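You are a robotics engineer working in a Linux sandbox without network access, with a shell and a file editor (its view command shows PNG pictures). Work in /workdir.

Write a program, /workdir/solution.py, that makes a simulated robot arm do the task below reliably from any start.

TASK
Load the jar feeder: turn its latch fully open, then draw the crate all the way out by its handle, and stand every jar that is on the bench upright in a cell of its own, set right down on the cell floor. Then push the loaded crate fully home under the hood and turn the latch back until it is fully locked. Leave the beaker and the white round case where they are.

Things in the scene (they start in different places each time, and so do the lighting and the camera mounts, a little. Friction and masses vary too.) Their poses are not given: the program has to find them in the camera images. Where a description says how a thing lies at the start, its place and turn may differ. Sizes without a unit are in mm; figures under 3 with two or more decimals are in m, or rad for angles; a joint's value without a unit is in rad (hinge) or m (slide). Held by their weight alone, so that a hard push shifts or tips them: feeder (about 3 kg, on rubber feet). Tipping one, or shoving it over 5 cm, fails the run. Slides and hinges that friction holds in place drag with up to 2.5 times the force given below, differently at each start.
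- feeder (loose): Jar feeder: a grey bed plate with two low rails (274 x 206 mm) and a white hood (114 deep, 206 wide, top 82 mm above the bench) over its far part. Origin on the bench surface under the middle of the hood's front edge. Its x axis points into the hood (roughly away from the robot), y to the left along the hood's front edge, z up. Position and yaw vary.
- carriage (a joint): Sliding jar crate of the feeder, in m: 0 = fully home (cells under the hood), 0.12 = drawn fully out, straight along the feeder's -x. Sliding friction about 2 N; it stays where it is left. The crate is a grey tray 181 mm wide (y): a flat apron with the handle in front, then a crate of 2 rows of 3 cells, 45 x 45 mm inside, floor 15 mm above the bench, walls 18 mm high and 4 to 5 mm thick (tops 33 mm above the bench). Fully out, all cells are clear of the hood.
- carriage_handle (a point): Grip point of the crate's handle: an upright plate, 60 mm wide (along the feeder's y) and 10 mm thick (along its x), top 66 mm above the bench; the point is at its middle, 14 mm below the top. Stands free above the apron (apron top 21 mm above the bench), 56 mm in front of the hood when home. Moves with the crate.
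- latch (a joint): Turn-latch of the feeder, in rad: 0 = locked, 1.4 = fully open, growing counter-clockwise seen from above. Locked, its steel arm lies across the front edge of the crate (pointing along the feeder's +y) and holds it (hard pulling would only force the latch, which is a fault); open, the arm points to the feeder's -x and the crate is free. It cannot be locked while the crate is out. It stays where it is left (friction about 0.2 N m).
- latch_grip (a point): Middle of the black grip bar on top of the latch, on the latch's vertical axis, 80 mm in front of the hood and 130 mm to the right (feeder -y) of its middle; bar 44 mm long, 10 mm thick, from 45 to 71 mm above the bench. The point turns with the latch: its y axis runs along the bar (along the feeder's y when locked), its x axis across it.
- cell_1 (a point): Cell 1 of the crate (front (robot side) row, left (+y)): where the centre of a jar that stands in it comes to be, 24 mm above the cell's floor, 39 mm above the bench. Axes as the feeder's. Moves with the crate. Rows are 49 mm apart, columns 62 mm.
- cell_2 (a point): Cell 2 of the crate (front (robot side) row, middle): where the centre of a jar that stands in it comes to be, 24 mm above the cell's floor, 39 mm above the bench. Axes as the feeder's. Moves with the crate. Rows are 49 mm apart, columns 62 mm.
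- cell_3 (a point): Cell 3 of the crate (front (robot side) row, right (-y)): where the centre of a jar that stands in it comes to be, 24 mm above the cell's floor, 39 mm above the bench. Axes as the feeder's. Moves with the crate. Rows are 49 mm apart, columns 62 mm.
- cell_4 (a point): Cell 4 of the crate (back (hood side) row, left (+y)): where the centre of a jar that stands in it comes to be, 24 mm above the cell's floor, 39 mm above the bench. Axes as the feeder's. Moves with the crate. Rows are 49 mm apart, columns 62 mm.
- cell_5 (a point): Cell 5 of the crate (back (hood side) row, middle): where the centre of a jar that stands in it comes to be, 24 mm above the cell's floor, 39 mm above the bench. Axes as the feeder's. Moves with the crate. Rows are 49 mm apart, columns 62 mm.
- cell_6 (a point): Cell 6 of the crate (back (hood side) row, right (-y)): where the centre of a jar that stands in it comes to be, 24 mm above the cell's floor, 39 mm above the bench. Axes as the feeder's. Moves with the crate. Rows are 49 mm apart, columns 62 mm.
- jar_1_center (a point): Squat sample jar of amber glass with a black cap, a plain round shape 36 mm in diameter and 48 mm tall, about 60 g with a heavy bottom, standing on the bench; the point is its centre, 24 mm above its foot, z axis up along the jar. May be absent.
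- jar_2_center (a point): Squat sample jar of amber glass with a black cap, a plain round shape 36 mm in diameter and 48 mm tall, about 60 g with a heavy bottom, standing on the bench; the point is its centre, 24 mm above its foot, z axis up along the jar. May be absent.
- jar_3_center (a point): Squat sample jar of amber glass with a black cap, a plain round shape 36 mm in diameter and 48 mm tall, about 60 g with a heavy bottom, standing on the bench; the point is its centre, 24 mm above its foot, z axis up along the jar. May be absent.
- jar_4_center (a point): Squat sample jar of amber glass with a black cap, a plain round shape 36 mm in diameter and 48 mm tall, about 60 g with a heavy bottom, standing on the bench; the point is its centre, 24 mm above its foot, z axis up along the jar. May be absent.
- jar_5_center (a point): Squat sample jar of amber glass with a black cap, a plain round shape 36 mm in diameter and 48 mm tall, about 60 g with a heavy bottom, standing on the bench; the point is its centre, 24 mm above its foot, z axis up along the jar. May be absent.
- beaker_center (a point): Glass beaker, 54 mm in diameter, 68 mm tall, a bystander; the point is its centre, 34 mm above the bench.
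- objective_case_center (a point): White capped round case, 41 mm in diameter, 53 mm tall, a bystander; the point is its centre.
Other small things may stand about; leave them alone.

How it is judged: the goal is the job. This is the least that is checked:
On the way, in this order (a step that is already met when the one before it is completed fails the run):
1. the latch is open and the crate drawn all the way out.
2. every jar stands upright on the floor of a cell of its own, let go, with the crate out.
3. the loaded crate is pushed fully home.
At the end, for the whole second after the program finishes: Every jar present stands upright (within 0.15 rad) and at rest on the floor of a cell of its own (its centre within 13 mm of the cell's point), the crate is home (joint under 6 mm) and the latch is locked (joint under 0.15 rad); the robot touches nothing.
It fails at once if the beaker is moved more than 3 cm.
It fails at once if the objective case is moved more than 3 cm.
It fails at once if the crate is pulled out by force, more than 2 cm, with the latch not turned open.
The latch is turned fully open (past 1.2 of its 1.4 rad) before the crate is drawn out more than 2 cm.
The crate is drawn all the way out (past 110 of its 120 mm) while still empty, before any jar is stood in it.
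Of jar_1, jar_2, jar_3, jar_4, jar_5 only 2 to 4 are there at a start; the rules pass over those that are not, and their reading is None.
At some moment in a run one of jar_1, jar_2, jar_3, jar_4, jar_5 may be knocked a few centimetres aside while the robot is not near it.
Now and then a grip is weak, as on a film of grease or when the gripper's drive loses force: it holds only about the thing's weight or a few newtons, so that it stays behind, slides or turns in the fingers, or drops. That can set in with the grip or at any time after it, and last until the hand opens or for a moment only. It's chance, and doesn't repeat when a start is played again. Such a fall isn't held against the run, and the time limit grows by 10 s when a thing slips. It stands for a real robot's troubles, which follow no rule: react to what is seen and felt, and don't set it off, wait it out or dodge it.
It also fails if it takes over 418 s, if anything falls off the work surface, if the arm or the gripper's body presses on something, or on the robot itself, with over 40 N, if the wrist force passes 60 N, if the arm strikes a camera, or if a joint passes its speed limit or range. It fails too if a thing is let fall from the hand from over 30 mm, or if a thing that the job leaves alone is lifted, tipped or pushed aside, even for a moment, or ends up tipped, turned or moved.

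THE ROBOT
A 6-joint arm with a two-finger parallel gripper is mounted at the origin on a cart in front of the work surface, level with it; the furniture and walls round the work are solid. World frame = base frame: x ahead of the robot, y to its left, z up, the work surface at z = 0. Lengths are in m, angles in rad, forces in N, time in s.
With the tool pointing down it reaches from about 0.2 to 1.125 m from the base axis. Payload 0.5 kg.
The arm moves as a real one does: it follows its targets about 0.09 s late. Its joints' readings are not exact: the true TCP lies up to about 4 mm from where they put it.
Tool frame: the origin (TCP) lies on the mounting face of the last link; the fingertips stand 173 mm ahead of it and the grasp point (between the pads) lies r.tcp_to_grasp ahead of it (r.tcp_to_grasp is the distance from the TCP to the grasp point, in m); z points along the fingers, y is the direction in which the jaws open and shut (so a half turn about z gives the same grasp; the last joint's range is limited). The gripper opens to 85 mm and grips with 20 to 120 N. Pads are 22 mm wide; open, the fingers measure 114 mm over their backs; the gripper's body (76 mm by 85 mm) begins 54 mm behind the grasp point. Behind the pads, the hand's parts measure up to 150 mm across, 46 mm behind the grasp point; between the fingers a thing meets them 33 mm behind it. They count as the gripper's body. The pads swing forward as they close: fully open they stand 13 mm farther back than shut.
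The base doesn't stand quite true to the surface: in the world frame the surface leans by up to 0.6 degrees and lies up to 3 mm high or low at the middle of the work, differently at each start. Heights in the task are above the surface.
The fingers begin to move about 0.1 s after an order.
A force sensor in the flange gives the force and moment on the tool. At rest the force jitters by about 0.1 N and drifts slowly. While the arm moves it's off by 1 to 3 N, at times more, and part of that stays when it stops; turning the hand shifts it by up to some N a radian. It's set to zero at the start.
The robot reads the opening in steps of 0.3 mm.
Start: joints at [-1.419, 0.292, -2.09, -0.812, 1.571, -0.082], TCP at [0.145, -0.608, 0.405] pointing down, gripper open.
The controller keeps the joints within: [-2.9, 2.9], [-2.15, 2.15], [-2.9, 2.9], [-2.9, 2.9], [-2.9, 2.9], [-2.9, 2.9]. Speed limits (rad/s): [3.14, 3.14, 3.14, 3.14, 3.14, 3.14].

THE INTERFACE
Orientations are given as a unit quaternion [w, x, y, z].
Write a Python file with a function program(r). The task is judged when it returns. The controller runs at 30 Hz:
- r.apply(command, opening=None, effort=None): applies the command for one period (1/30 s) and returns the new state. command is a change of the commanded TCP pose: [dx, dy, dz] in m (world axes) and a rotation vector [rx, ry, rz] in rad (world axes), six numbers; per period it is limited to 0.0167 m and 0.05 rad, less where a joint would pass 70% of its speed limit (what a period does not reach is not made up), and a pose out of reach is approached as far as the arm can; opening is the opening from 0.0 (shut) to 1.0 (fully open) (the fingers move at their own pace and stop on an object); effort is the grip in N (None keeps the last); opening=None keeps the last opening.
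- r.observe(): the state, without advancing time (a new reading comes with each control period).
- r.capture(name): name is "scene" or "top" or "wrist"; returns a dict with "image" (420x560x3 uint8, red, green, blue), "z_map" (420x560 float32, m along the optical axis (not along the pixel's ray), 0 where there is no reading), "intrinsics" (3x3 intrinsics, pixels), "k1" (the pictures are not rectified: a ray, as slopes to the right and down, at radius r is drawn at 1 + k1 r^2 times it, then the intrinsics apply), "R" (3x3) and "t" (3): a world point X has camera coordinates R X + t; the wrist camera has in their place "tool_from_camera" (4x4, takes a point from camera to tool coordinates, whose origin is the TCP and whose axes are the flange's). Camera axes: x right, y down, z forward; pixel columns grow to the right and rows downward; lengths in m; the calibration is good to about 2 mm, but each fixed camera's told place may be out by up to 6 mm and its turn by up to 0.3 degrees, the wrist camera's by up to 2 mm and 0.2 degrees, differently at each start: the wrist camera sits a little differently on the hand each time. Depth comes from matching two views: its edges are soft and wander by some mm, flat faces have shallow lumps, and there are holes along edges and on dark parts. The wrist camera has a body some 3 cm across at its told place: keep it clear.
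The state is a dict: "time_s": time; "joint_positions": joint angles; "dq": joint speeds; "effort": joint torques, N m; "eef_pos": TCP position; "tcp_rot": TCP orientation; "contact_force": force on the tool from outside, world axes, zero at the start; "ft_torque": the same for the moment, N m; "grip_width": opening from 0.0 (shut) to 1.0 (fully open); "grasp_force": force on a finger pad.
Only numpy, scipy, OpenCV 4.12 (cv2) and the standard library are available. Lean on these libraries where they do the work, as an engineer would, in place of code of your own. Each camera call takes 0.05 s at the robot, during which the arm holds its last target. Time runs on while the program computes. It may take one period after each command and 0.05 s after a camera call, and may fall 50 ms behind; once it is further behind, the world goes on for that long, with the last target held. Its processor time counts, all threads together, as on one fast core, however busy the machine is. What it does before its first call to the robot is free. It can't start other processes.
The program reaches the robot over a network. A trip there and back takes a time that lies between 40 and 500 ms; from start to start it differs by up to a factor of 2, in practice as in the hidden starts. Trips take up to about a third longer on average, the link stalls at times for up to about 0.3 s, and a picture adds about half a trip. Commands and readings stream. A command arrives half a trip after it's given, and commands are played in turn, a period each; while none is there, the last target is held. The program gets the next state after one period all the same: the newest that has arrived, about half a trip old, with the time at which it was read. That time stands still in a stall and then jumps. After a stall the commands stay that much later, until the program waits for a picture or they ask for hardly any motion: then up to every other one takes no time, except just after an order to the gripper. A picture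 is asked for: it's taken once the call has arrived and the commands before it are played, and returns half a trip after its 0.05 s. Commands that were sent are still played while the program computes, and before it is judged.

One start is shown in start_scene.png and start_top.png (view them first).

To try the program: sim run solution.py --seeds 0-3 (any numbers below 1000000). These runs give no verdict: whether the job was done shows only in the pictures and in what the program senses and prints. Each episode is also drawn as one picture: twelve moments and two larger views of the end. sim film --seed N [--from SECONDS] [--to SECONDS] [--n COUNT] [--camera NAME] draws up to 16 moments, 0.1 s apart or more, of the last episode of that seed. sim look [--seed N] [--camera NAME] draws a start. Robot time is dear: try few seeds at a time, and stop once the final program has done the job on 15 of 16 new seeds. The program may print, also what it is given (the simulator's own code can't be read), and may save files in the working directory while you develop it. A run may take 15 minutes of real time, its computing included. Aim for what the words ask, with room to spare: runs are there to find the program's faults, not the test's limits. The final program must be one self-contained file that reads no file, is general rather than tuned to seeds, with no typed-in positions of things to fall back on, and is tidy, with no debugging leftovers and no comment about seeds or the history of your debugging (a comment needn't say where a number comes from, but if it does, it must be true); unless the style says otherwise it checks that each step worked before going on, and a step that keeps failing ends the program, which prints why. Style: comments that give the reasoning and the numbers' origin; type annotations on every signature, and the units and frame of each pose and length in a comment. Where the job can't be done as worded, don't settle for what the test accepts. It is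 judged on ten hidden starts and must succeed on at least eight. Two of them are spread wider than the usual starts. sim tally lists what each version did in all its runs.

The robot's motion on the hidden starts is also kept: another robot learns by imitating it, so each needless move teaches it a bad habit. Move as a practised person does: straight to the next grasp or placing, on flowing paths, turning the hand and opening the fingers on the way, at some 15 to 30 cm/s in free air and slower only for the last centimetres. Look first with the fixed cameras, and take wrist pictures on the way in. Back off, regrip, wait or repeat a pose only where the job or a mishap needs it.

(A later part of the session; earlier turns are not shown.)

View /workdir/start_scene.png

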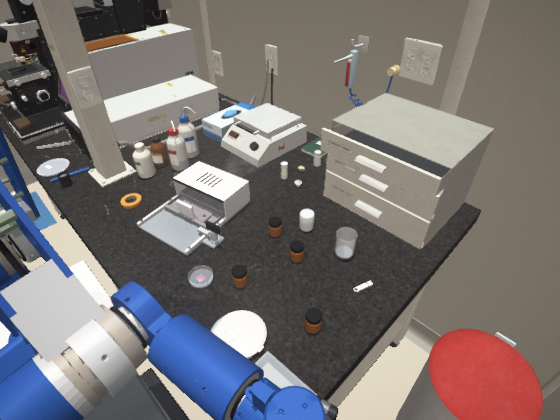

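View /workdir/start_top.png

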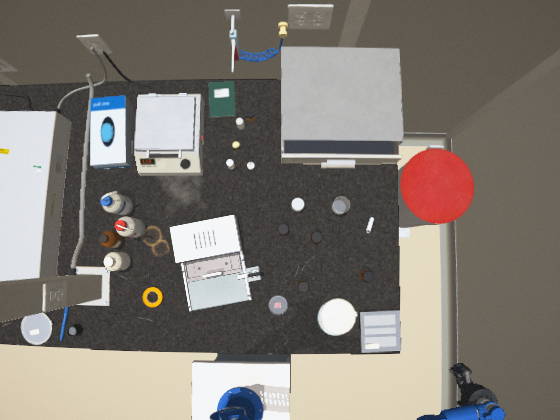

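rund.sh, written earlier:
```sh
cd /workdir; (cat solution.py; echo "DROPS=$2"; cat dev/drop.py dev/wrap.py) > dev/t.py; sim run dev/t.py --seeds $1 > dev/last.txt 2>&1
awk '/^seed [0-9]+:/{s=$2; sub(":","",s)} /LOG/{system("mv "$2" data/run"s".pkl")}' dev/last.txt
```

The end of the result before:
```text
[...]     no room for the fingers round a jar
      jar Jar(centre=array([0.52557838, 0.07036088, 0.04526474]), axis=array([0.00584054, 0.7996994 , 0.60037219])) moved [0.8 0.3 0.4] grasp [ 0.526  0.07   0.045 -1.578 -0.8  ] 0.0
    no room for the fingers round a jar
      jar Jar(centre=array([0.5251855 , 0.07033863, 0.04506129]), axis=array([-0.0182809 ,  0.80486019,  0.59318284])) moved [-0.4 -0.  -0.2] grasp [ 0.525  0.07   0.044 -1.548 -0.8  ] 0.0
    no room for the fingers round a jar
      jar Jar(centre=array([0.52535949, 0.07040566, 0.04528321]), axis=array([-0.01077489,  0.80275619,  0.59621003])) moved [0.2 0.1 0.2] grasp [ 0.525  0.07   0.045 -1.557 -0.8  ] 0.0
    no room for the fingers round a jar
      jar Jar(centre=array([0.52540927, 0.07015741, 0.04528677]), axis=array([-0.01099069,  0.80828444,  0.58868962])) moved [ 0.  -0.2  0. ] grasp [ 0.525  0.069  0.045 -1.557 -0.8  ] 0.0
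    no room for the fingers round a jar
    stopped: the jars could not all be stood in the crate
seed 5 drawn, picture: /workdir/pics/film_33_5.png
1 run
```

```bash
cd /workdir; cp data/run5.pkl data/drop5.pkl; python3 - <<'E'
import pickle
d=pickle.load(open('/workdir/data/run5.pkl','rb')); print([(i,p[0][0],round(p[2]['time_s'],1)) for i,p in enumerate(d['pics'])])
E
python3 dev/show.py data/run5.pkl 6 7 8 9 13 14
```

View /workdir/pics/w.png

```text
[(0, 't', 0.5), (1, 'w', 4.3), (2, 'w', 10.6), (3, 'w', 17.1), (4, 'w', 21.3), (5, 'w', 25.6), (6, 'w', 31.3), (7, 'w', 38.1), (8, 'w', 41.9), (9, 'w', 47.8), (10, 'w', 52.2), (11, 'w', 56.6), (12, 'w', 62.0), (13, 'w', 68.1), (14, 'w', 70.5), (15, 'w', 71.9), (16, 'w', 73.4), (17, 'w', 75.0), (18, 'w', 76.6), (19, 'w', 78.1), (20, 'w', 79.7), (21, 'w', 81.2)]
```

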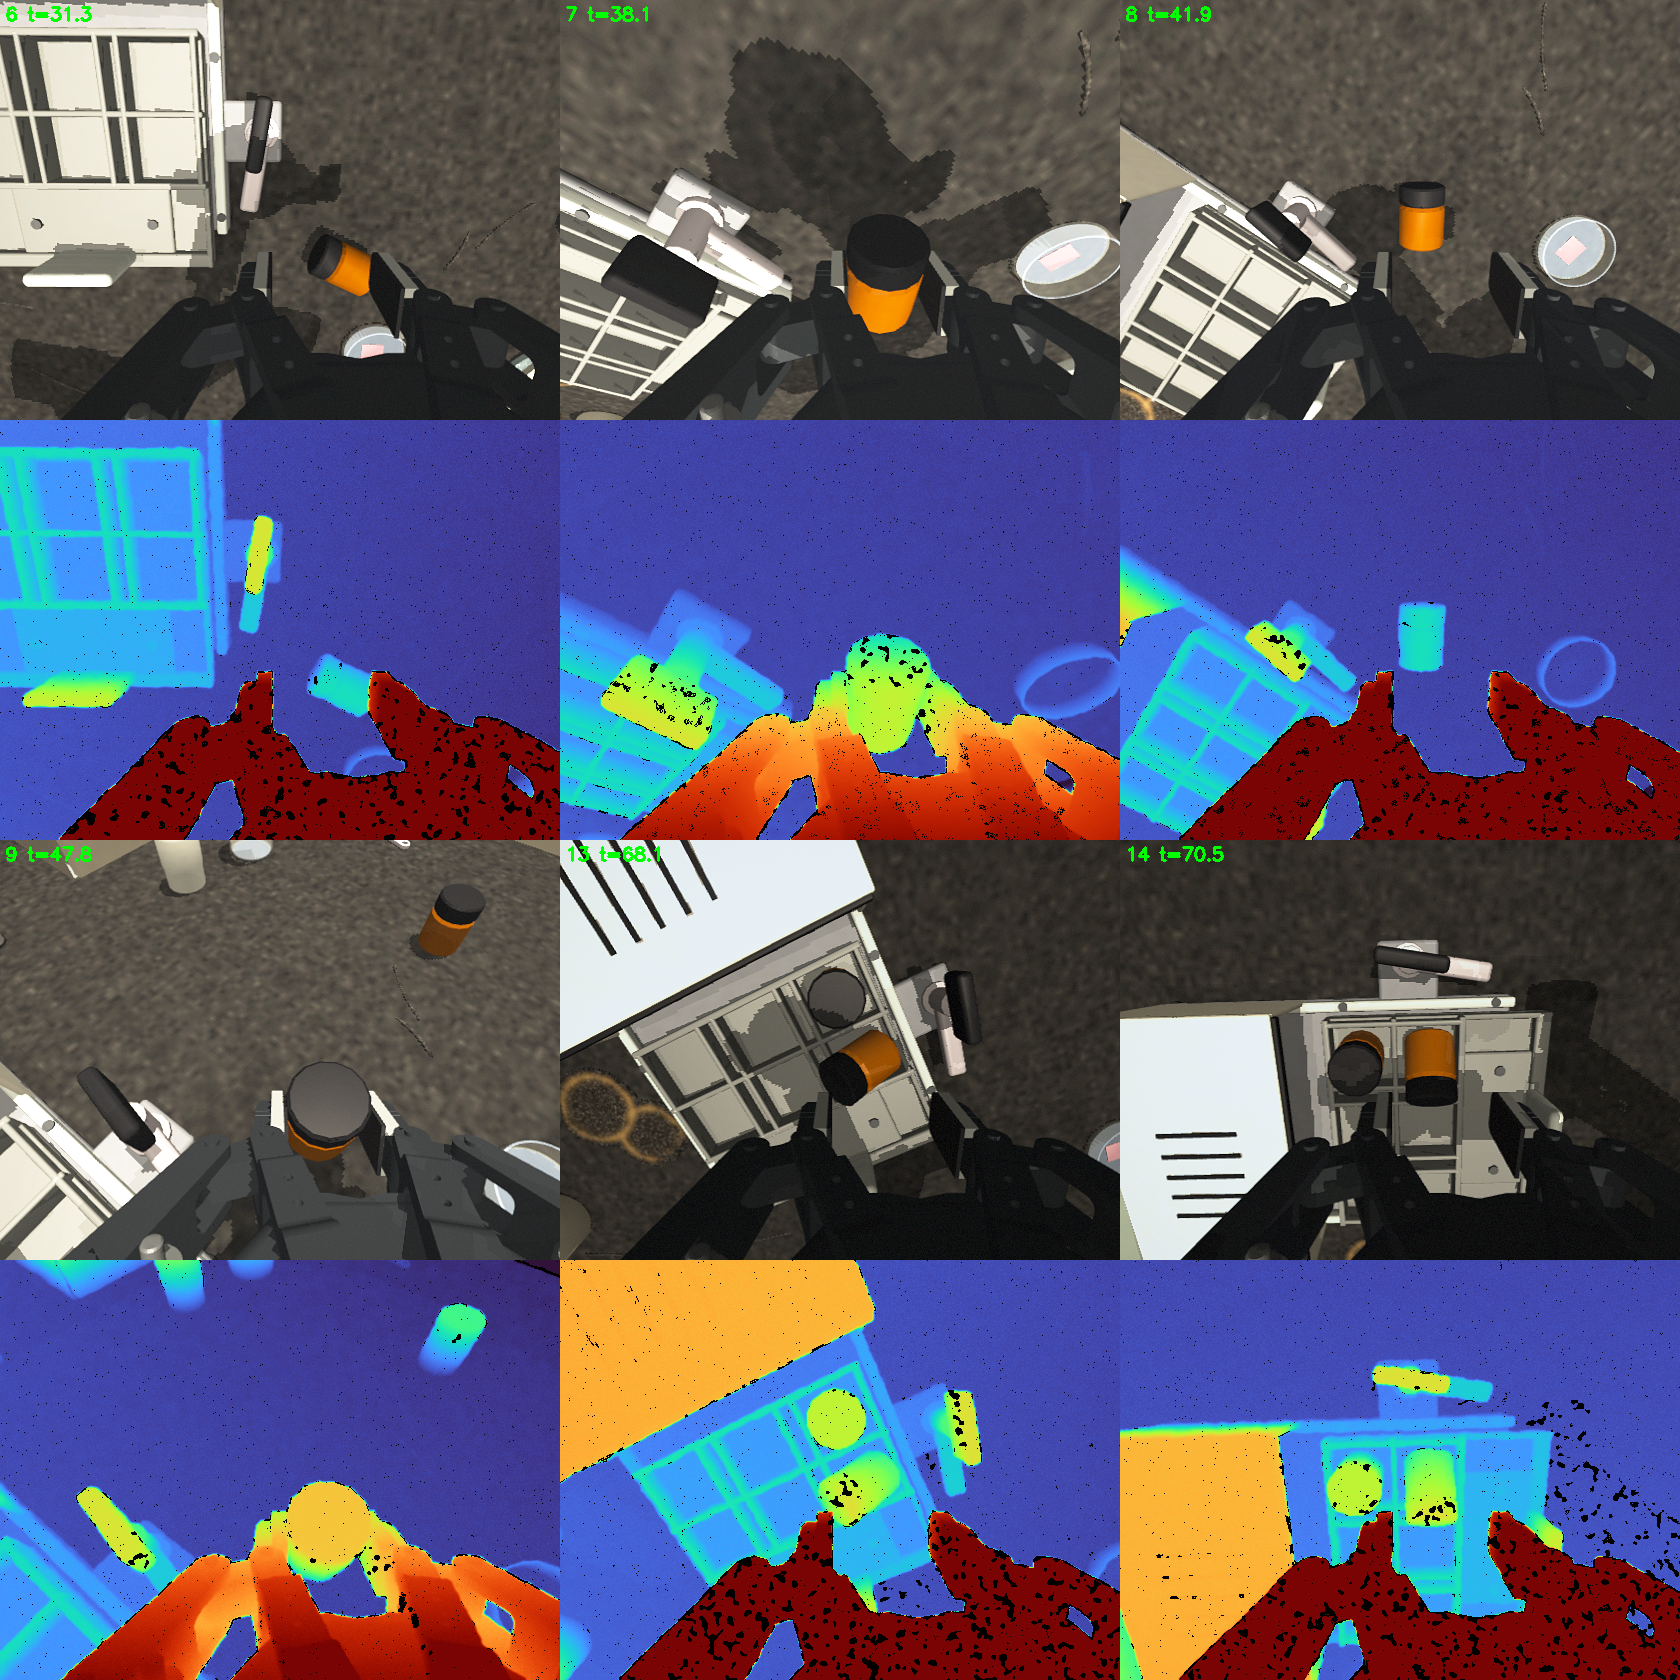

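```bash
cd /workdir; python3 - <<'E'
import sys; sys.path.insert(0,'dev'); from ed import Ed
e=Ed()
e.between("        if jar is None:\n            self.search()","    def sight_jar(",'''        if jar is None:
            self.search()
        elif not self.take(jar, yaw):
            print("no room for the fingers round a jar")
            self.waiting.append(jar)
            self.make_room(jar)

    def take(self, jar: Jar, yaw: float) -> bool:
        """Grasp a jar that is in the newest picture and deliver it, if the hand has room for that.

        `yaw` is the heading (rad) to prefer."""
        grasp, room = self.plan_grasp(jar, yaw, np.r_[self.obstacles(), self.view.obstacles(self.view.smooth())])
        DEBUG and print("  jar", jar, "grasp", grasp.round(3), room)
        if room < MIN_ROOM:
            return False
        if jar.tilt() < 0.1 and jar.centre[2] - self.view.bench(jar.centre) < JAR_LENGTH / 2 + 0.003:
            self.cleared.append(jar.centre)
        self.arm.reach(grasp)
        if self.arm.close(LIGHT_GRIP, 2 * JAR_RADIUS):
            to_tool = hand_rotation(grasp).inv()
            self.deliver(Jar(to_tool.apply(jar.centre - grasp[:3]), to_tool.apply(jar.axis)))
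        else:
            print("the grasp missed a jar")
            self.arm.release(JAR_GAP)
            self.waiting.append(jar)
        return True

    def make_room(self, fallen: Jar) -> None:
        """If a jar has fallen beside one that stands in its cell, move that one to another cell."""
        beside = [n for n in self.filled if apart(self.cell(n), fallen.centre) < 0.075]
        if not beside:
            return
        number = min(beside, key=lambda n: apart(self.cell(n), fallen.centre))
        self.hover(self.cell(number), self.feeder[2], JAR_GAP)
        seen = self.view.standing_jars(self.cell(number), (0.04, 0.04), CELL_FLOOR)
        self.filled.discard(number)
        if not (seen and self.take(seen[0], self.feeder[2])):
            self.filled.add(number)

''')
e.rep('''half: Sequence[float]) -> list[Jar]:
        """Jars upright on the bench in a box (world, m): dark discs at a jar's height."""
        frame, level = np.r_[middle[:2], 0.0], CAP.level''','''half: Sequence[float], floor: float = 0.0) -> list[Jar]:
        """Jars in a box (world, m), upright on a floor of that height (m): dark discs at a cap's."""
        frame, level = np.r_[middle[:2], 0.0], floor + CAP.level''')
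e.rep("jars.append(Jar(np.r_[xy, self.bench(xy) + JAR_LENGTH / 2], UP))","jars.append(Jar(np.r_[xy, self.bench(xy) + floor + JAR_LENGTH / 2], UP))")
e.rep('''        def drawbacks(number: int) -> tuple[bool, int]:
            """Whether the hand would be close to something, and the jars next to the fingers."""''','''        def drawbacks(number: int) -> tuple[bool, bool, int]:
            """Whether a fallen jar is near, or the hand close to something; the jars by the fingers."""''')
e.rep("            return hand_room(pose, nearby) < 0.008, beside","            fallen = any(apart(jar.centre, pose) < 0.07 for jar in self.waiting)\n            return fallen, hand_room(pose, nearby) < 0.008, beside")
e.save()
E
F='hood \[|look t=|crate \[|cell [0-9]|fits|LOG|rails|slide|latch [0-9]'
bash dev/rund.sh 5 "[None,.04]" ""; grep -vE "$F" dev/last.txt; bash dev/rund.sh 10-11 "[None,.045,None,.02,None,.07]" ""; grep -vE "$F" dev/last.txt
```

```text
seed 5: ran (56.22 s, 0.69 s of it while the program computed)
  peaks (forces smoothed over 0.04 s; joint_speed as a share of its limit): {'wrist_N': 20.96, 'joint_speed': 0.46}
  printed:
    2 jars to load
      jar Jar(centre=array([ 0.46348012, -0.06471393,  0.02263547]), axis=array([0., 0., 1.])) grasp [ 0.463 -0.065  0.023  0.046  0.   ] 0.02840565542441285
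      held [-1.8  0.1 -2.2] [-0.     0.006 -1.   ] 0.00034550739568027164
      set down [ 1.   0.7 -0.1  0.6 -2.2] 0.0 5.0480324546225965 22.14144140481949
      jar Jar(centre=array([ 0.47948012, -0.28871393,  0.02206886]), axis=array([0., 0., 1.])) grasp [ 0.479 -0.289  0.022  0.049  0.   ] 0.054691270153681984
      INJECT drop at [0.522 0.03  0.122 0.049 0.   ]
    a jar slipped from the fingers
      jar Jar(centre=array([0.52218429, 0.07017236, 0.04563986]), axis=array([-0.15688037,  0.78821336,  0.59506995])) grasp [ 0.521  0.076  0.05  -1.374 -0.8  ] 0.0031472755528833356
      held [-0.1  0.7  8. ] [-0.116 -0.039 -0.992] 0.0002844968742958826
      set down [ 1.4 -0.3  1.  -0.3 -4.4] 0.0 11.996816948274837 23.62014412879944
    done: the jars are loaded, the crate is home and the latch is locked
seed 5 drawn, picture: /workdir/pics/film_34_5.png
1 run
seed 10: ran (56.56 s, 0.42 s of it while the program computed)
  peaks (forces smoothed over 0.04 s; joint_speed as a share of its limit): {'wrist_N': 19.37, 'joint_speed': 0.54}
  printed:
       WEAK hood 0.43 0.68
    3 jars to load
      jar Jar(centre=array([ 0.50574178, -0.23484694,  0.02484771]), axis=array([0., 0., 1.])) grasp [ 0.506 -0.235  0.025 -0.054  0.   ] 0.02939553600572866
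      held [-1.8 -0.1 -1.9] [ 0.002  0.007 -1.   ] 0.00033363311515877993
      set down [ 0.9  1.   0.3  1.5 -3.7] 0.0 10.183746249821324 22.63201206922531
      jar Jar(centre=array([ 0.64707511, -0.3075136 ,  0.02465381]), axis=array([0., 0., 1.])) grasp [ 0.647 -0.308  0.025 -0.805  0.   ] 0.01466817468449257
      INJECT drop at [ 0.554 -0.015  0.125 -0.147  0.   ]
    a jar slipped from the fingers
      jar Jar(centre=array([ 0.56240845, -0.38118027,  0.02487206]), axis=array([0., 0., 1.])) grasp [ 0.562 -0.381  0.025 -0.056  0.   ] 0.03755576124545359
      held [-1.6 -0.2 -0.9] [ 0.001  0.    -1.   ] 0.0003146802223966006
      set down [ 1.4  0.3  0.9  0.9 -5.2] 0.0 12.679107885631966 22.860170602798462
    done: the jars are loaded, the crate is home and the latch is locked
seed 11: ran (61.12 s, 0.98 s of it while the program computed)
  peaks (forces smoothed over 0.04 s; joint_speed as a share of its limit): {'wrist_N': 17.49, 'joint_speed': 0.51}
  printed:
    2 jars to load
      jar Jar(centre=array([ 0.46978302, -0.25219703,  0.02148575]), axis=array([0., 0., 1.])) grasp [ 0.47  -0.252  0.021 -0.107  0.   ] 0.04483256015639768
      held [-1.9  0.3 -1.2] [-0.011 -0.005 -1.   ] 0.0003172369017262165
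      set down [ 1.5 -0.6  0.4 -0.4 -4.1] 6.938893903907228e-15 9.566568866395698 22.75612860918045
      jar Jar(centre=array([ 0.54978302, -0.2938637 ,  0.02188559]), axis=array([0., 0., 1.])) grasp [ 0.55  -0.294  0.022 -0.104  0.   ] 0.055071625371486
      INJECT drop at [ 0.505 -0.075  0.118 -0.104  0.   ]
    a jar slipped from the fingers
      jar Jar(centre=array([ 0.50085078, -0.03084168,  0.04401533]), axis=array([0.05373796, 0.54026667, 0.83977625])) grasp [ 0.501 -0.031  0.044 -1.67  -0.574] 0.0
    no room for the fingers round a jar
      jar Jar(centre=array([ 0.54663831, -0.03726422,  0.03447051]), axis=array([0., 0., 1.])) grasp [ 0.547 -0.037  0.034 -0.106  0.   ] 0.005304739956627222
      held [-0.5  0.2 -2.7] [-0.007 -0.004 -1.   ] 0.0002979675208479998
      set down [ 0.6 -0.3  0.1 -0.8 -2. ] 0.0 6.24843891146638 23.691843152046204
      jar Jar(centre=array([ 0.49938291, -0.03024036,  0.04283641]), axis=array([0.05342333, 0.53415534, 0.84369664])) grasp [ 0.5   -0.026  0.049 -1.67  -0.425] 0.012174030394409343
      held [-0.8  0.6  7.5] [-0.142 -0.014 -0.99 ] 0.0003286042609357033
      set down [ 1.  -1.   0.4 -1.2 -1.9] 6.938893903907228e-15 5.982748628890936 22.985949218273163
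    done: the jars are loaded, the crate is home and the latch is locked
seed 10 drawn, picture: /workdir/pics/film_36_10.png
seed 11 drawn, picture: /workdir/pics/film_36_11.png
2 run
```

```bash
cd /workdir; cp solution.py dev/debug_version.py; python3 - <<'E'
import sys,re; sys.path.insert(0,'dev'); from ed import Ed
e=Ed()
e.s=''.join(l for l in e.s.splitlines(True) if 'DEBUG and' not in l)
e.rep("DEBUG = True\n\n\n","")
e.rep("votes.sum() < 0.4 *","votes.sum() < 0.3 *")
e.rep('''    best, best_room, best_value = options[0][0], 0.0, -np.inf
    for pose, cost in sorted(options, key=lambda option: option[1]):
''','''    options = sorted(options, key=lambda option: option[1])
    best, best_room, best_value = options[0][0], 0.0, -np.inf
    for pose, cost in options:
''')
e.rep("        self.filled: set[int]","        self.lost_at: Array | None = None  # world point (m) of the bench where a jar just slipped\n        self.filled: set[int]")
e.rep("        self.hover_latch(0.0, reach=0.02)\n","        self.approach()\n")
e.between("    def hover_latch(","    def hover_handle(",'''    def approach(self) -> None:
        """Go over the locked latch, and take the top camera's error out of all that it found."""
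        self.hover(compose(self.feeder, *LATCH_XY), self.feeder[2] - np.pi / 2, PLATE_GAP)
        from_top = self.feeder
        self.sight_feeder(reach=0.025)
        error = np.r_[(self.feeder - from_top)[:2], 0.0]
        self.waiting = [Jar(jar.centre + error, jar.axis) for jar in self.waiting]
        self.clutter = self.clutter + error

    def hover_latch(self, angle: float) -> None:
        """Look from over the latch, with the jaws across a bar that stands at `angle` (rad)."""
        self.hover(compose(self.feeder, *LATCH_XY), self.feeder[2] + angle - np.pi / 2, PLATE_GAP)
        self.sight_feeder()

''')
e.between("        for _ in range(self.jar_count + 3 * TRIES):","        if (np.abs(local(self.crate(), expected))",'''        for _ in range(self.jar_count + 4 * TRIES):
            if self.lost_at is not None:  # first of all, since it may now lie in the way
                lost_at, self.lost_at = self.lost_at, None
                self.fetch(lost_at, self.arm.pose[3])
            elif not self.crate_is_out():
                print("the crate has been shoved in")
                self.hover_handle(0.0, 0.0)
                self.draw_crate()
            elif self.waiting:
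                self.fetch(*self.next_jar())
            elif not self.crate_is_loaded():
                print("not every jar is in its cell")
                self.search()
            elif self.crate_is_out():
                return
        raise Failure("the jars could not all be stood in the crate")

    def next_jar(self) -> tuple[Array, float]:
        """Take a jar off the waiting list: its world centre (m) and the heading (rad) to grasp it.

        The nearest goes first, but one that is hemmed in only when its neighbours are gone."""
        obstacles = self.obstacles()
        plans = [self.plan_grasp(jar, self.feeder[2], obstacles) for jar in self.waiting]
        first = int(np.argmin([apart(pose, self.arm.pose) + (room < 0.006) for pose, room in plans]))
        return self.waiting.pop(first).centre, plans[first][0][3]

    def fetch(self, expected: Array, yaw: float) -> None:
        """Look for a jar near a world point (m) with a heading (rad), and take it to the crate."""
        self.hover(expected, yaw, JAR_GAP, max(HOVER, expected[2] + 0.06))
''')
e.rep("        self.waiting.append(Jar(np.r_[lost_at[0][:2], JAR_LENGTH / 2], UP))  # look for it there first\n","")
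e.rep("        arm, lost_at = self.arm, []\n","        arm = self.arm\n")
e.rep('''            if arm.gap() < 2 * JAR_RADIUS - 0.008:
                lost_at.append(arm.measured())
            return bool(lost_at)''','''            if self.lost_at is None and arm.gap() < 2 * JAR_RADIUS - 0.008:
                self.lost_at = np.r_[arm.measured()[:2], 0.0]
            return self.lost_at is not None''')
e.rep('''        if jar.tilt() < 0.1 and jar.centre[2] - self.view.bench(jar.centre) < JAR_LENGTH / 2 + 0.003:
            self.cleared.append(jar.centre)
''','''        underside = JAR_LENGTH / 2 * abs(jar.axis[2]) + JAR_RADIUS * np.sin(jar.tilt())
        if jar.centre[2] - underside < self.view.bench(jar.centre) + 0.003:
            self.cleared.append(jar.centre)  # it is on the bare bench
''')
e.save()
E
cat -n solution.py | sed -n 1,480p
```

```bash
cd /workdir; cat -n solution.py | sed -n 481,800p
```

```bash
cd /workdir; cat -n solution.py | sed -n '801,$p'; awk 'length>110{print FILENAME":"NR": "length}' solution.py
```

```text
     1	"""Load the jar feeder: unlatch, draw the crate, stand the jars in it, push it home, lock.
     2	
     3	The top camera gives the layout to about a centimetre. Each grasp and each placing is then aimed
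     4	from one wrist picture taken on the way in, and that picture also checks the step before it.
     5	
     6	Conventions (lengths in m, angles in rad, forces in N, times in s):
     7	  world frame   the robot's base frame, z up
     8	  height        distance above the bench, whose plane is fitted anew in every picture
     9	  flat pose     [x, y, yaw] in the world frame
    10	  hand pose     [x, y, z, yaw, pitch] in the world frame: the point between the shut fingertips,
    11	                the heading of the tool's x axis (the camera's side) and the lean of the hand
    12	                towards that heading, about the jaw axis (0 = fingers straight down)
    13	  feeder frame  as in the task: under the hood's front edge, x into the hood, y to the left
    14	"""
    15	from __future__ import annotations
    16	
    17	from collections import deque
    18	from contextlib import suppress
    19	from itertools import product
    20	from typing import Any, Callable, NamedTuple, Sequence
    21	
    22	import cv2
    23	import numpy as np
    24	from scipy.optimize import least_squares
    25	from scipy.spatial.transform import Rotation
    26	
    27	Array = np.ndarray
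    28	cv2.setNumThreads(1)  # all threads count against the clock, so more of them gain nothing
    29	
    30	# ---- The robot (from its description; m in the tool frame) ----
    31	PERIOD = 1 / 30
    32	TIP = 0.173  # TCP to the shut fingertips
    33	STROKE = 0.085  # gap between the pads, fully open
    34	PAD_HALF_WIDTH = 0.011
    35	# Fitted to logged joint angles and poses (m): shoulder height, the arm plane's offset from the
    36	# base axis, TCP to wrist centre, and wrist centre to joint 4.
    37	SHOULDER_Z, ARM_OFFSET, WRIST_BACK, WRIST_LINK = 0.242, 0.051, 0.038, 0.147
    38	
    39	# ---- The things (from the task unless marked as measured; m in the feeder frame, or heights) ----
    40	HOOD_X = 0.056  # middle of the hood's top, which was measured to run from x = -3 to 115 mm
    41	LATCH_XY = (-0.080, -0.130)
    42	LATCH_OPEN = 1.4  # rad
    43	HANDLE_X = -0.056  # with the crate home
    44	CRATE_X = 0.052  # middle of the six cells with the crate home; measured, 108 mm behind the handle
    45	TRAVEL = 0.120
    46	PLATE_THICKNESS = 0.010  # of the handle and of the latch's bar
    47	CELL_FLOOR = 0.015
    48	# Cell number -> centre relative to the middle of the crate: rows 49 mm, columns 62 mm apart.
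    49	CELLS = {3 * row + col + 1: (0.049 * (row - 0.5), 0.062 * (1 - col))
    50	         for row in range(2) for col in range(3)}
    51	JAR_RADIUS, JAR_LENGTH = 0.018, 0.048
    52	CAP_LENGTH = 0.016  # the black part; estimated from wrist pictures
    53	
    54	# ---- How to move ----
    55	HOVER = 0.110  # fingertip height in travel: 28 mm over the hood, the tallest part of the feeder
    56	CARRY = 0.122  # the same with a jar, whose foot hangs 24 mm lower: 16 mm over the hood
    57	# m/s across free air, up and down, and over the last centimetres. A sinking hand was measured
    58	# to swing outwards by 1 mm for every 0.05 m/s, and a cell leaves a jar only 4.5 mm.
    59	FAST, NEAR, SLOW = 0.28, 0.18, 0.04
    60	POISE = 0.032  # a jar is looked at this far over its resting place: 14 mm over a cell's walls
    61	TURN_RATE = 1.2  # rad/s, inside the controller's 1.5 with room for the base joint's share
    62	PLATE_GAP = 0.030  # pads 10 mm clear of a plate, and the knuckles clear of the hood
    63	JAR_GAP = 0.048  # pads 6 mm clear of a jar, and the fingers' backs clear of the next column
    64	LATCH_GRIP = 45.0  # across 22 mm pads this gives 1 N m, twice the latch's worst friction
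    65	LIGHT_GRIP = 20.0  # the least there is: ample for a 60 g jar, and for the crate's 5 N drag
    66	PUSH_GAP = 0.016  # loosely round the handle, so that one pad pushes
    67	OVERTRAVEL = 0.004  # past an end stop: the arm was measured to give 3 mm to the crate's drag alone
    68	# How far the hand may lean (rad): to take a jar, to put it in a cell, where it would crowd the
    69	# hood and the other jars, and to stand it on the bench, where its body comes down to 2 cm.
    70	MAX_GRASP_PITCH, MAX_CELL_PITCH, MAX_BENCH_PITCH = 0.8, 0.35, 1.0
    71	MIN_ROOM = 0.002  # between the hand and anything else; the hand's outline is drawn on the large side
    72	TRIES = 4
    73	
    74	
    75	class Failure(Exception):
    76	    """A step cannot be done; the text says why."""
    77	
    78	
    79	# ================================ Geometry ================================
    80	
    81	UP = np.array([0.0, 0.0, 1.0])
    82	
    83	
    84	def spin(yaw: float) -> Array:
    85	    """2x2 rotation by yaw (rad)."""
    86	    return np.array([[np.cos(yaw), -np.sin(yaw)], [np.sin(yaw), np.cos(yaw)]])
    87	
    88	
    89	def compose(frame: Array, x: float, y: float, yaw: float = 0.0) -> Array:
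    90	    """World flat pose of (x, y, yaw), which is given in the flat pose `frame` (m, rad)."""
    91	    return np.array([*(frame[:2] + spin(frame[2]) @ [x, y]), frame[2] + yaw])
    92	
    93	
    94	def local(frame: Array, points: Array) -> Array:
    95	    """x and y (m) of world points in the flat pose `frame`."""
    96	    return (points[..., :2] - frame[:2]) @ spin(frame[2])
    97	
    98	
    99	def apart(a: Array, b: Array) -> Array:
   100	    """Horizontal distance (m) between world points."""
   101	    return np.linalg.norm(a[..., :2] - b[..., :2], axis=-1)
   102	
   103	
   104	def hand_rotation(pose: Array) -> Rotation:
   105	    """Tool-to-world rotation of a hand pose."""
   106	    return Rotation.from_euler("ZYX", [pose[3], pose[4], np.pi])
   107	
   108	
   109	def backed_off(pose: Array, distance: float) -> Array:
   110	    """The hand pose `distance` (m) back along the fingers."""
   111	    return pose - np.r_[hand_rotation(pose).apply([0, 0, distance]), 0, 0]
   112	
   113	
   114	def at_z(pose: Array, z: float) -> Array:
   115	    """The hand pose straight above or below `pose`, at world z (m)."""
   116	    return np.r_[pose[:2], z, pose[3:]]
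   117	
   118	
   119	def hand_room(pose: Array, obstacles: Array) -> float:
   120	    """Room (m) between world points and the hand, open for a jar, as it sinks from hover to a pose."""
   121	    rotation = hand_rotation(pose).as_matrix()
   122	    points = (obstacles - pose[:3]) @ rotation
   123	    points = points[np.abs(points[:, 1]) < 0.085]
   124	    # Upright, the sinking hand sweeps out longer boxes. Leaning, it is tested at several heights.
   125	    longer, lifts = (0.0, np.arange(0, HOVER, 0.012)) if pose[4] else (HOVER, np.zeros(1))
   126	    x, y, z = (points - lifts[:, None, None] * rotation[2]).transpose(2, 0, 1)
   127	    pad = JAR_GAP / 2
   128	    # Boxes round the hand as described: offset from the box's middle in tool x and y, its half
   129	    # sizes, and how far behind the fingertips it begins and ends (m).
   130	    boxes = [(x, np.abs(y) - pad - 0.007, 0.011, 0.008, 0.0, 0.040),  # fingers
   131	             (x, y, 0.020, pad + 0.033, 0.040, 0.070),  # finger links
   132	             (x, y, 0.038, 0.070, 0.070, TIP),  # body and knuckles
   133	             (x - 0.072, y + 0.023, 0.020, 0.020, 0.120, 0.165),  # camera
   134	             (x, y, 0.055, 0.055, TIP, 0.260)]  # wrist
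   135	    room = np.min([np.linalg.norm(np.maximum([np.abs(u) - half_u, np.abs(v) - half_v,
   136	                                              np.maximum(z + begin, -z - end - longer)], 0), axis=0)
   137	                   for u, v, half_u, half_v, begin, end in boxes], axis=(0, 1))
   138	    return float(np.partition(np.r_[room, [1.0] * 3], 2)[2])  # two stray points do not count
   139	
   140	
   141	def forearm_room(pose: Array, obstacles: Array) -> float:
   142	    """Room (m) round joint 4, which swings down and in when the hand leans towards the base."""
   143	    wrist, fingers = backed_off(pose, TIP + WRIST_BACK)[:3], hand_rotation(pose).apply(UP)
   144	    bearing = np.arctan2(wrist[1], wrist[0]) - np.arcsin(ARM_OFFSET / np.hypot(*wrist[:2]))
   145	    link = np.cross([-np.sin(bearing), np.cos(bearing), 0], fingers)
   146	    joint = wrist + WRIST_LINK * link / np.linalg.norm(link)
   147	    if np.hypot(joint[:2] @ spin(bearing)[:, 0], joint[2] - SHOULDER_Z) < 0.17:
   148	        return 0.0  # the elbow's limit is at 0.156 m
   149	    distance = np.hypot(apart(obstacles, joint), np.maximum(joint[2] - obstacles[:, 2], 0))
   150	    return float(distance.min(initial=joint[2]) - 0.08)  # a generous guess at the housing's radius
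   151	
   152	
   153	def roomiest(options: Sequence[tuple[Array, float]], obstacles: Array) -> tuple[Array, float]:
   154	    """Of (hand pose, cost in m of room) pairs, the best pose and the room (m) it has.
   155	
   156	    Room beyond 12 mm, about the top camera's error, is not worth any extra motion."""
   157	    options = sorted(options, key=lambda option: option[1])
   158	    best, best_room, best_value = options[0][0], 0.0, -np.inf
   159	    for pose, cost in options:
   160	        if 0.012 - cost <= best_value:
   161	            break
   162	        nearby = obstacles[apart(obstacles, pose) < 0.38]
   163	        room = min(hand_room(pose, nearby), forearm_room(pose, nearby))
   164	        if room >= MIN_ROOM and min(room, 0.012) - cost > best_value:
   165	            best, best_room, best_value = pose, room, min(room, 0.012) - cost
   166	    return best, best_room
   167	
   168	
   169	# ================================ Seeing ================================
   170	
   171	class Part(NamedTuple):
   172	    """A level top face, to be found by its outline."""
   173	    name: str
   174	    level: float  # height of the face (m)
   175	    half: tuple[float, float]  # half extents along its own x and y (m)
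   176	    outside: Callable[[Array, Array], Array]  # signed distance of (x, y) from the outline (m)
   177	
   178	
   179	def plate(name: str, level: float, half_x: float, half_y: float) -> Part:
   180	    """A rectangular top face (m)."""
   181	    return Part(name, level, (half_x, half_y),
   182	                lambda x, y: np.maximum(np.abs(x) - half_x, np.abs(y) - half_y))
   183	
   184	
   185	def outside_walls(x: Array, y: Array) -> Array:
   186	    """Signed distance (m, crate's frame) from the 4 mm walls round the 45 mm cells."""
   187	    return np.min([np.abs(np.maximum(np.abs(x - cx), np.abs(y - cy)) - 0.0245) - 0.002
   188	                   for cx, cy in CELLS.values()], axis=0)
   189	
   190	
   191	HOOD = plate("hood", 0.082, 0.059, 0.103)
   192	BAR = plate("latch", 0.071, 0.005, 0.022)
   193	HANDLE = plate("handle", 0.066, 0.005, 0.030)
   194	WALLS = Part("crate", 0.033, (0.051, 0.089), outside_walls)
   195	CAP = Part("jar", JAR_LENGTH, (JAR_RADIUS, JAR_RADIUS), lambda x, y: np.hypot(x, y) - JAR_RADIUS)
   196	
   197	
   198	class Jar(NamedTuple):
   199	    """A jar's pose, in the world frame unless said otherwise."""
   200	    centre: Array  # m
   201	    axis: Array  # unit vector from foot to cap
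   202	
   203	    def tilt(self) -> float:
   204	        """Angle (rad) from upright."""
   205	        return float(np.arccos(np.clip(self.axis[2], -1, 1)))
   206	
   207	    def outside(self, points: Array) -> Array:
   208	        """Signed distance (m) of points from the jar's surface."""
   209	        offset = points - self.centre
   210	        along = offset @ self.axis
   211	        excess = np.array([np.linalg.norm(offset - along[:, None] * self.axis, axis=1) - JAR_RADIUS,
   212	                           np.abs(along) - JAR_LENGTH / 2])
   213	        return np.linalg.norm(np.maximum(excess, 0), axis=0) + np.minimum(excess.max(0), 0)
   214	
   215	
   216	_rays: dict[bytes, Array] = {}
   217	
   218	
   219	def camera_points(shot: dict[str, Any]) -> Array:
   220	    """Camera-frame point (m) of every pixel; NaN where there is no depth."""
   221	    depth, key = shot["z_map"], shot["intrinsics"].tobytes()
   222	    if key not in _rays:
   223	        rows, cols = np.indices(depth.shape, dtype=np.float32)
   224	        slopes = cv2.undistortPoints(np.dstack([cols, rows]).reshape(-1, 1, 2),
   225	                                     shot["intrinsics"], np.array([shot["k1"], 0, 0, 0]))
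   226	        _rays[key] = np.dstack([slopes.reshape(*depth.shape, 2), np.ones_like(depth)])
   227	    return _rays[key] * np.where(depth > 0, depth, np.nan)[..., None]
   228	
   229	
   230	def grid(half: Sequence[float], step: float) -> Array:
   231	    """x and y (m) of a grid centred on zero, as an array of shape (2, nx, ny)."""
   232	    nx, ny = (round(h / step) for h in half)
   233	    return np.mgrid[-nx:nx + 1, -ny:ny + 1] * step
   234	
   235	
   236	def peak(values: Sequence[float], i: int) -> float:
   237	    """Fractional index of the top of the parabola through values[i] and its neighbours."""
   238	    if not 0 < i < len(values) - 1:
   239	        return float(i)
   240	    bend = values[i - 1] - 2 * values[i] + values[i + 1]
   241	    return i + (0.5 * (values[i - 1] - values[i + 1]) / bend if bend < 0 else 0.0)
   242	
   243	
   244	class View:
   245	    """One picture, with the world point and the height of every pixel."""
   246	
   247	    def __init__(self, shot: dict[str, Any], rotation: Array, origin: Array, noise: float,
   248	                 sag: float) -> None:
   249	        """rotation, origin (m): camera to world. noise: how far a height may be off (m).
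   250	        sag: how far the blurred depth has sunk at the very edge of a top face (m)."""
   251	        self.shot, self.rotation, self.origin = shot, rotation, origin
   252	        self.noise, self.sag = noise, sag
   253	        self.step = noise / 3  # grid for outlines (m), a little under a pixel on the bench
   254	        self.points = camera_points(shot) @ np.float32(rotation.T) + np.float32(origin)
   255	        self.brightness = cv2.cvtColor(shot["image"], cv2.COLOR_RGB2GRAY)
   256	        self.plane = self._fit_bench()
   257	        slope_x, slope_y, offset = np.float32(self.plane)
   258	        self.height = self.points @ np.float32([-slope_x, -slope_y, 1]) - offset
   259	        self.hand = np.zeros(self.height.shape, bool)  # pixels that show the robot's own hand
   260	
   261	    def _fit_bench(self) -> Array:
   262	        """[a, b, c] of the bench z = a x + b y + c (world, m): the dark plane near z = 0."""
   263	        low = np.abs(self.points[::5, ::5, 2]) < 0.02
   264	        if low.sum() < 200:
   265	            raise Failure("the bench is not in the picture")
   266	        # The cameras set their own exposure, so dark means dark among the things that low.
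   267	        shades = self.brightness[::5, ::5]
   268	        points = self.points[::5, ::5][low & (shades < 1.5 * np.percentile(shades[low], 25) + 20)].astype(float)
   269	        design = np.c_[points[:, :2], np.ones(len(points))]
   270	        plane = np.array([0, 0, np.median(points[:, 2])])
   271	        for band in (3.0, 1.5, 1.0, 0.7):
   272	            near = np.abs(design @ plane - points[:, 2]) < band * self.noise
   273	            plane = np.linalg.lstsq(design[near], points[near, 2], rcond=None)[0]
   274	        return plane
   275	
   276	    def bench(self, where: Array) -> Array:
   277	        """World z (m) of the bench under world points."""
   278	        return where[..., :2] @ self.plane[:2] + self.plane[2]
   279	
   280	    def overhead(self, picture: Array, frame: Array, half: Sequence[float], level: float,
   281	                 beyond: float = 0.0) -> Array:
   282	        """`picture` redrawn on a level grid round a flat pose (half extents and height in m).
   283	
   284	        What lies outside the picture gets the value `beyond`."""
   285	        xy = np.dstack(grid(half, self.step)) @ spin(frame[2]).T + frame[:2]
   286	        # 2 mm under the level: a face's edge is seen where its side has sunk about that far.
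   287	        seen = (np.dstack([xy, self.bench(xy) + level - 0.002]) - self.origin) @ self.rotation
   288	        slope = seen[..., :2] / seen[..., 2:]
   289	        slope *= 1 + self.shot["k1"] * (slope[..., :1] ** 2 + slope[..., 1:] ** 2)
   290	        lens = self.shot["intrinsics"]
   291	        return cv2.remap(picture, np.float32(slope * np.diag(lens)[:2] + lens[:2, 2]), None,
   292	                         cv2.INTER_LINEAR, borderValue=beyond)
   293	
   294	    def evidence(self, level: float) -> Array:
   295	        """Per pixel, +1 if its ray ends at this height (m), -1 if lower, 0 if hidden or unread."""
   296	        over = self.height - level
   297	        return np.where(over < 2 * self.noise, np.clip(3 * (over / self.sag + 1), -1, 1), 0)
   298	
   299	    def template(self, part: Part) -> Array:
   300	        """The evidence a part should give within 6 mm of its outline, +1 inside and -1 outside."""
   301	        distance = part.outside(*grid(np.add(part.half, 0.006), self.step))
   302	        return np.float32(np.clip(-distance / 0.0015, -1, 1) * (np.abs(distance) < 0.006))
   303	
   304	    def match(self, part: Part, guess: Array, reach: float, turns: Sequence[float] = (0.0,)) -> Array:
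   305	        """Flat pose of a part within `reach` (m) of a flat pose, turned within `turns` (rad)."""
   306	        evidence, template = self.evidence(part.level), self.template(part)
   307	        half = (np.array(template.shape) // 2) * self.step + reach
   308	        scores, poses = [], []
   309	        for turn in turns:
   310	            frame = compose(guess, 0, 0, turn)
   311	            score = cv2.matchTemplate(self.overhead(evidence, frame, half, part.level), template,
   312	                                      cv2.TM_CCORR)
   313	            i, j = np.unravel_index(score.argmax(), score.shape)
   314	            shift = np.array([peak(score[:, j], i), peak(score[i], j)]) - np.array(score.shape) // 2
   315	            scores.append(score[i, j])
   316	            poses.append(compose(frame, *(shift * self.step)))
   317	        best = peak(scores, int(np.argmax(scores)))
   318	        pose = np.array([np.interp(best, range(len(poses)), c) for c in np.transpose(poses)])
   319	        seen = self.overhead(evidence, pose, half - reach, part.level)
   320	        for side in (template > 0.9, template < -0.9):  # both face and surround must agree
   321	            votes = (seen * template)[side]
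   322	            if votes.mean() < 0.08 or votes.sum() < 0.3 * np.abs(votes).sum():
   323	                raise Failure(f"the {part.name} is not where it should be")
   324	        return pose
   325	
   326	    def hood(self) -> Array:
   327	        """Flat pose of the hood's top: the bright face at its height that is nearest in size."""
   328	        mask = (np.abs(self.height - HOOD.level) < 1.5 * self.noise) & (self.brightness > 120)
   329	        _, labels, stats, _ = cv2.connectedComponentsWithStats(
   330	            cv2.morphologyEx(np.uint8(mask), cv2.MORPH_OPEN, np.ones((2, 2))))
   331	        faces = []
   332	        for label in 1 + np.flatnonzero(stats[1:, cv2.CC_STAT_AREA] > 500):
   333	            centre, (a, b), angle = cv2.minAreaRect(self.points[(labels == label) & mask, :2])
   334	            # Along the short side, and of its two senses the one that points away from the robot.
   335	            yaw = (np.radians(angle) + (0 if a > b else np.pi / 2)) % np.pi - np.pi / 2
   336	            faces.append((np.abs(np.sort([a, b]) - np.multiply(HOOD.half, 2)).sum(), *centre, yaw))
   337	        if not faces or min(faces)[0] > 0.05:
   338	            raise Failure("the feeder's hood is not to be seen")
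   339	        return self.match(HOOD, np.array(min(faces)[1:]), 0.008, np.linspace(-0.04, 0.04, 5))
   340	
   341	    def standing_jars(self, middle: Array, half: Sequence[float], floor: float = 0.0) -> list[Jar]:
   342	        """Jars in a box (world, m), upright on a floor of that height (m): dark discs at a cap's."""
   343	        frame, level = np.r_[middle[:2], 0.0], floor + CAP.level
   344	        evidence, height, shade = (self.overhead(picture, frame, half, level) for picture in
   345	                                   (self.evidence(level), self.height, self.brightness))
   346	        radius = np.hypot(*grid((0.028, 0.028), self.step))
   347	        disc, ring = radius < 0.013, (radius > 0.022) & (radius < 0.028)  # the rim itself is blurred
   348	        face, surround = (cv2.filter2D(evidence, -1, k / k.sum()) for k in (disc, ring))
   349	        # In trials jars scored over 1.9 of 2 from above, and other dark things as tall under 1.5.
   350	        outline = cv2.filter2D(evidence, -1, self.template(CAP)) * (face - surround > 1.55)
   351	        peaks = (outline > 0) & (outline == cv2.dilate(outline, np.ones(radius.shape, np.uint8)))
   352	        jars, n = [], round(0.008 / self.step)
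   353	        for i, j in np.argwhere(peaks):
   354	            top = np.s_[max(i - n, 0):i + n + 1, max(j - n, 0):j + n + 1]
   355	            if abs(np.nanmedian(height[top]) - level) < 0.9 * self.noise and np.median(shade[top]) < 190:
   356	                xy = middle[:2] + (np.array([i, j]) - np.array(peaks.shape) // 2) * self.step
   357	                jars.append(Jar(np.r_[xy, self.bench(xy) + floor + JAR_LENGTH / 2], UP))
   358	        return jars
   359	
   360	    def smooth(self) -> Array:
   361	        """Pixels away from depth edges, where the camera makes up points in mid-air."""
   362	        jump = cv2.morphologyEx(np.nan_to_num(self.height), cv2.MORPH_GRADIENT, np.ones((3, 3)))
   363	        return (jump < 3.5 * self.noise) & np.isfinite(self.height)
   364	
   365	    def obstacles(self, trusted: Array | bool = True) -> Array:
   366	        """World points (m) of what stands up from the bench in the trusted pixels, one a 4 mm cube."""
   367	        points = self.points[trusted & ~self.hand & (self.height > 2.5 * self.noise)]
   368	        cubes = np.int64(points // 0.004) @ [1 << 40, 1 << 20, 1]
   369	        return points[np.unique(cubes, return_index=True)[1]]
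   370	
   371	    def amber(self) -> Array:
   372	        """Pixels with the colour of the jars' glass, off the bench (stains have it too)."""
   373	        hsv = cv2.cvtColor(self.shot["image"], cv2.COLOR_RGB2HSV)
   374	        # Brown in the shade, and on to yellow where it is overexposed.
   375	        glass = cv2.inRange(hsv, (6, 100, 35), (16, 255, 255)) | cv2.inRange(hsv, (6, 140, 200), (32, 255, 255))
   376	        return (glass > 0) & ~self.hand & (self.height > self.noise)
   377	
   378	    def amber_spots(self) -> list[Array]:
   379	        """World centres (m) of the amber patches that are low and small enough to be on a jar."""
   380	        amber = self.amber()
   381	        _, labels, stats, _ = cv2.connectedComponentsWithStats(
   382	            cv2.morphologyEx(np.uint8(amber), cv2.MORPH_CLOSE, np.ones((3, 3))))
   383	        spots = []
   384	        for label in 1 + np.flatnonzero(stats[1:, cv2.CC_STAT_AREA] >= 20):
   385	            points = self.points[(labels == label) & amber]
   386	            spot = np.median(points, axis=0)
   387	            size = np.percentile(np.linalg.norm(points - spot, axis=1), 90)
   388	            top = np.percentile(points[:, 2], 90) - self.bench(spot)
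   389	            if 0.008 < size < 0.030 and JAR_RADIUS < top < HOOD.level + JAR_LENGTH:
   390	                spots.append(spot.astype(float))
   391	        return spots
   392	
   393	    def fallen_jar(self, spot: Array) -> Jar | None:
   394	        """The jar, however it lies, whose glass is seen at a world point (m)."""
   395	        distance, amber = np.linalg.norm(self.points - np.float32(spot), axis=-1), self.amber()
   396	        glass = thin(self.points[amber & (distance < 0.028)], 150)
   397	        # The cap: near, dark, and high enough not to be a shadow on what the jar rests on.
   398	        black = self.brightness < np.median(self.brightness[np.abs(self.height) < self.noise]) + 40
   399	        cap = thin(self.points[black & ~amber & ~self.hand & self.smooth() & (distance < 0.045)
   400	                               & (self.points[..., 2] > spot[2] - 0.015)], 100)
   401	        ray = (spot - self.origin) / np.linalg.norm(spot - self.origin)
   402	        axes = [UP] + [Rotation.from_euler("yz", angles).apply(UP)
   403	                       for angles in product((0.8, 1.6), np.arange(5) * 0.4 * np.pi)]
   404	        fits = [fit_jar(Jar(spot + 0.012 * ray + 0.008 * axis, axis), glass, cap) for axis in axes]
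   405	        # Its bottom being heavy, a jar is believed to be cap down only on clear evidence.
   406	        jar, _ = min(fits, key=lambda fit: fit[1] * (1.5 if fit[0].tilt() > 1.9 else 1.0))
   407	        return jar if np.median(np.abs(jar.outside(glass))) < 0.0015 else None
   408	
   409	
   410	def thin(points: Array, count: int) -> Array:
   411	    """About `count` of the points, evenly picked."""
   412	    return points[::max(1, len(points) // count)].astype(float)
   413	
   414	
   415	def fit_jar(guess: Jar, points: Array, cap: Array | None = None) -> tuple[Jar, float]:
   416	    """Fit a jar to surface points (m, any one frame); returns it with the misfit.
   417	
   418	    If points of the cap are given apart, `points` are of the glass, which tells the ends apart."""
   419	    sideways = np.linalg.svd(guess.axis[None])[2][1:]
   420	    seam = JAR_LENGTH / 2 - CAP_LENGTH
   421	
   422	    def posed(change: Array) -> Jar:
   423	        """The guess, shifted by change[:3] (m) and leaned by moving its cap by change[3:] (m)."""
   424	        axis = guess.axis + change[3:] @ sideways / (JAR_LENGTH / 2)
   425	        return Jar(guess.centre + change[:3], axis / np.linalg.norm(axis))
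   426	
   427	    def misfit(change: Array) -> Array:
   428	        """How far (m) each point is from the part of the surface it belongs on."""
   429	        jar = posed(change)
   430	        if cap is None:
   431	            return jar.outside(points)
   432	        return np.r_[jar.outside(points), np.maximum((points - jar.centre) @ jar.axis - seam, 0),
   433	                     np.hypot(jar.outside(cap), np.minimum((cap - jar.centre) @ jar.axis - seam, 0))]
   434	
   435	    change = np.zeros(5)
   436	    for loss, scale in (("soft_l1", 0.002), ("cauchy", 0.001)):  # draw it in, then drop the strays
   437	        fit = least_squares(misfit, change, loss=loss, f_scale=scale, x_scale=0.005, max_nfev=12,
   438	                            ftol=1e-3, gtol=None)
   439	        change = fit.x
   440	    return posed(change), float(fit.cost)
   441	
   442	
   443	# ================================ Moving ================================
   444	
   445	Leg = tuple[Array, float]  # a hand pose to go to, and the speed on the way there (m/s)
   446	
   447	
   448	class Arm:
   449	    """Smooth motion, the gripper and the cameras.
   450	
   451	    Readings are up to half a second old by the time a reaction to them takes effect, so motions
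   452	    are aimed by sight and the forces only confirm them."""
   453	
   454	    def __init__(self, robot: Any) -> None:
   455	        self.robot = robot
   456	        self.state = robot.observe()
   457	        self.pose = self.measured()  # the hand pose last commanded
   458	        self.looks = 0
   459	        self.camera_shift: Array | None = None  # true less told camera place (m, tool frame)
   460	
   461	    def measured(self) -> Array:
   462	        """The hand pose in the newest reading."""
   463	        rotation = Rotation.from_quat(self.state["tcp_rot"], scalar_first=True)
   464	        return np.r_[self.state["eef_pos"] + rotation.apply([0, 0, TIP]), rotation.as_euler("ZYX")[:2]]
   465	
   466	    def gap(self) -> float:
   467	        """Distance between the pads (m) in the newest reading."""
   468	        return self.state["grip_width"] * STROKE
   469	
   470	    def step(self, pose: Array, gap: float | None = None, grip: float | None = None) -> None:
   471	        """Command a hand pose for one period, and optionally a gap (m) and a grip (N)."""
   472	        shift = backed_off(pose, TIP)[:3] - backed_off(self.pose, TIP)[:3]
   473	        turn = (hand_rotation(pose) * hand_rotation(self.pose).inv()).as_rotvec()
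   474	        self.state = self.robot.apply(np.r_[shift, turn], None if gap is None else gap / STROKE, grip)
   475	        self.pose = pose
   476	
   477	    def wait(self, seconds: float, until: Callable[[], bool] = lambda: False) -> bool:
   478	        """Keep still for some time, or until a condition holds; says whether it does."""
   479	        for _ in range(round(seconds / PERIOD)):
   480	            if until():
```

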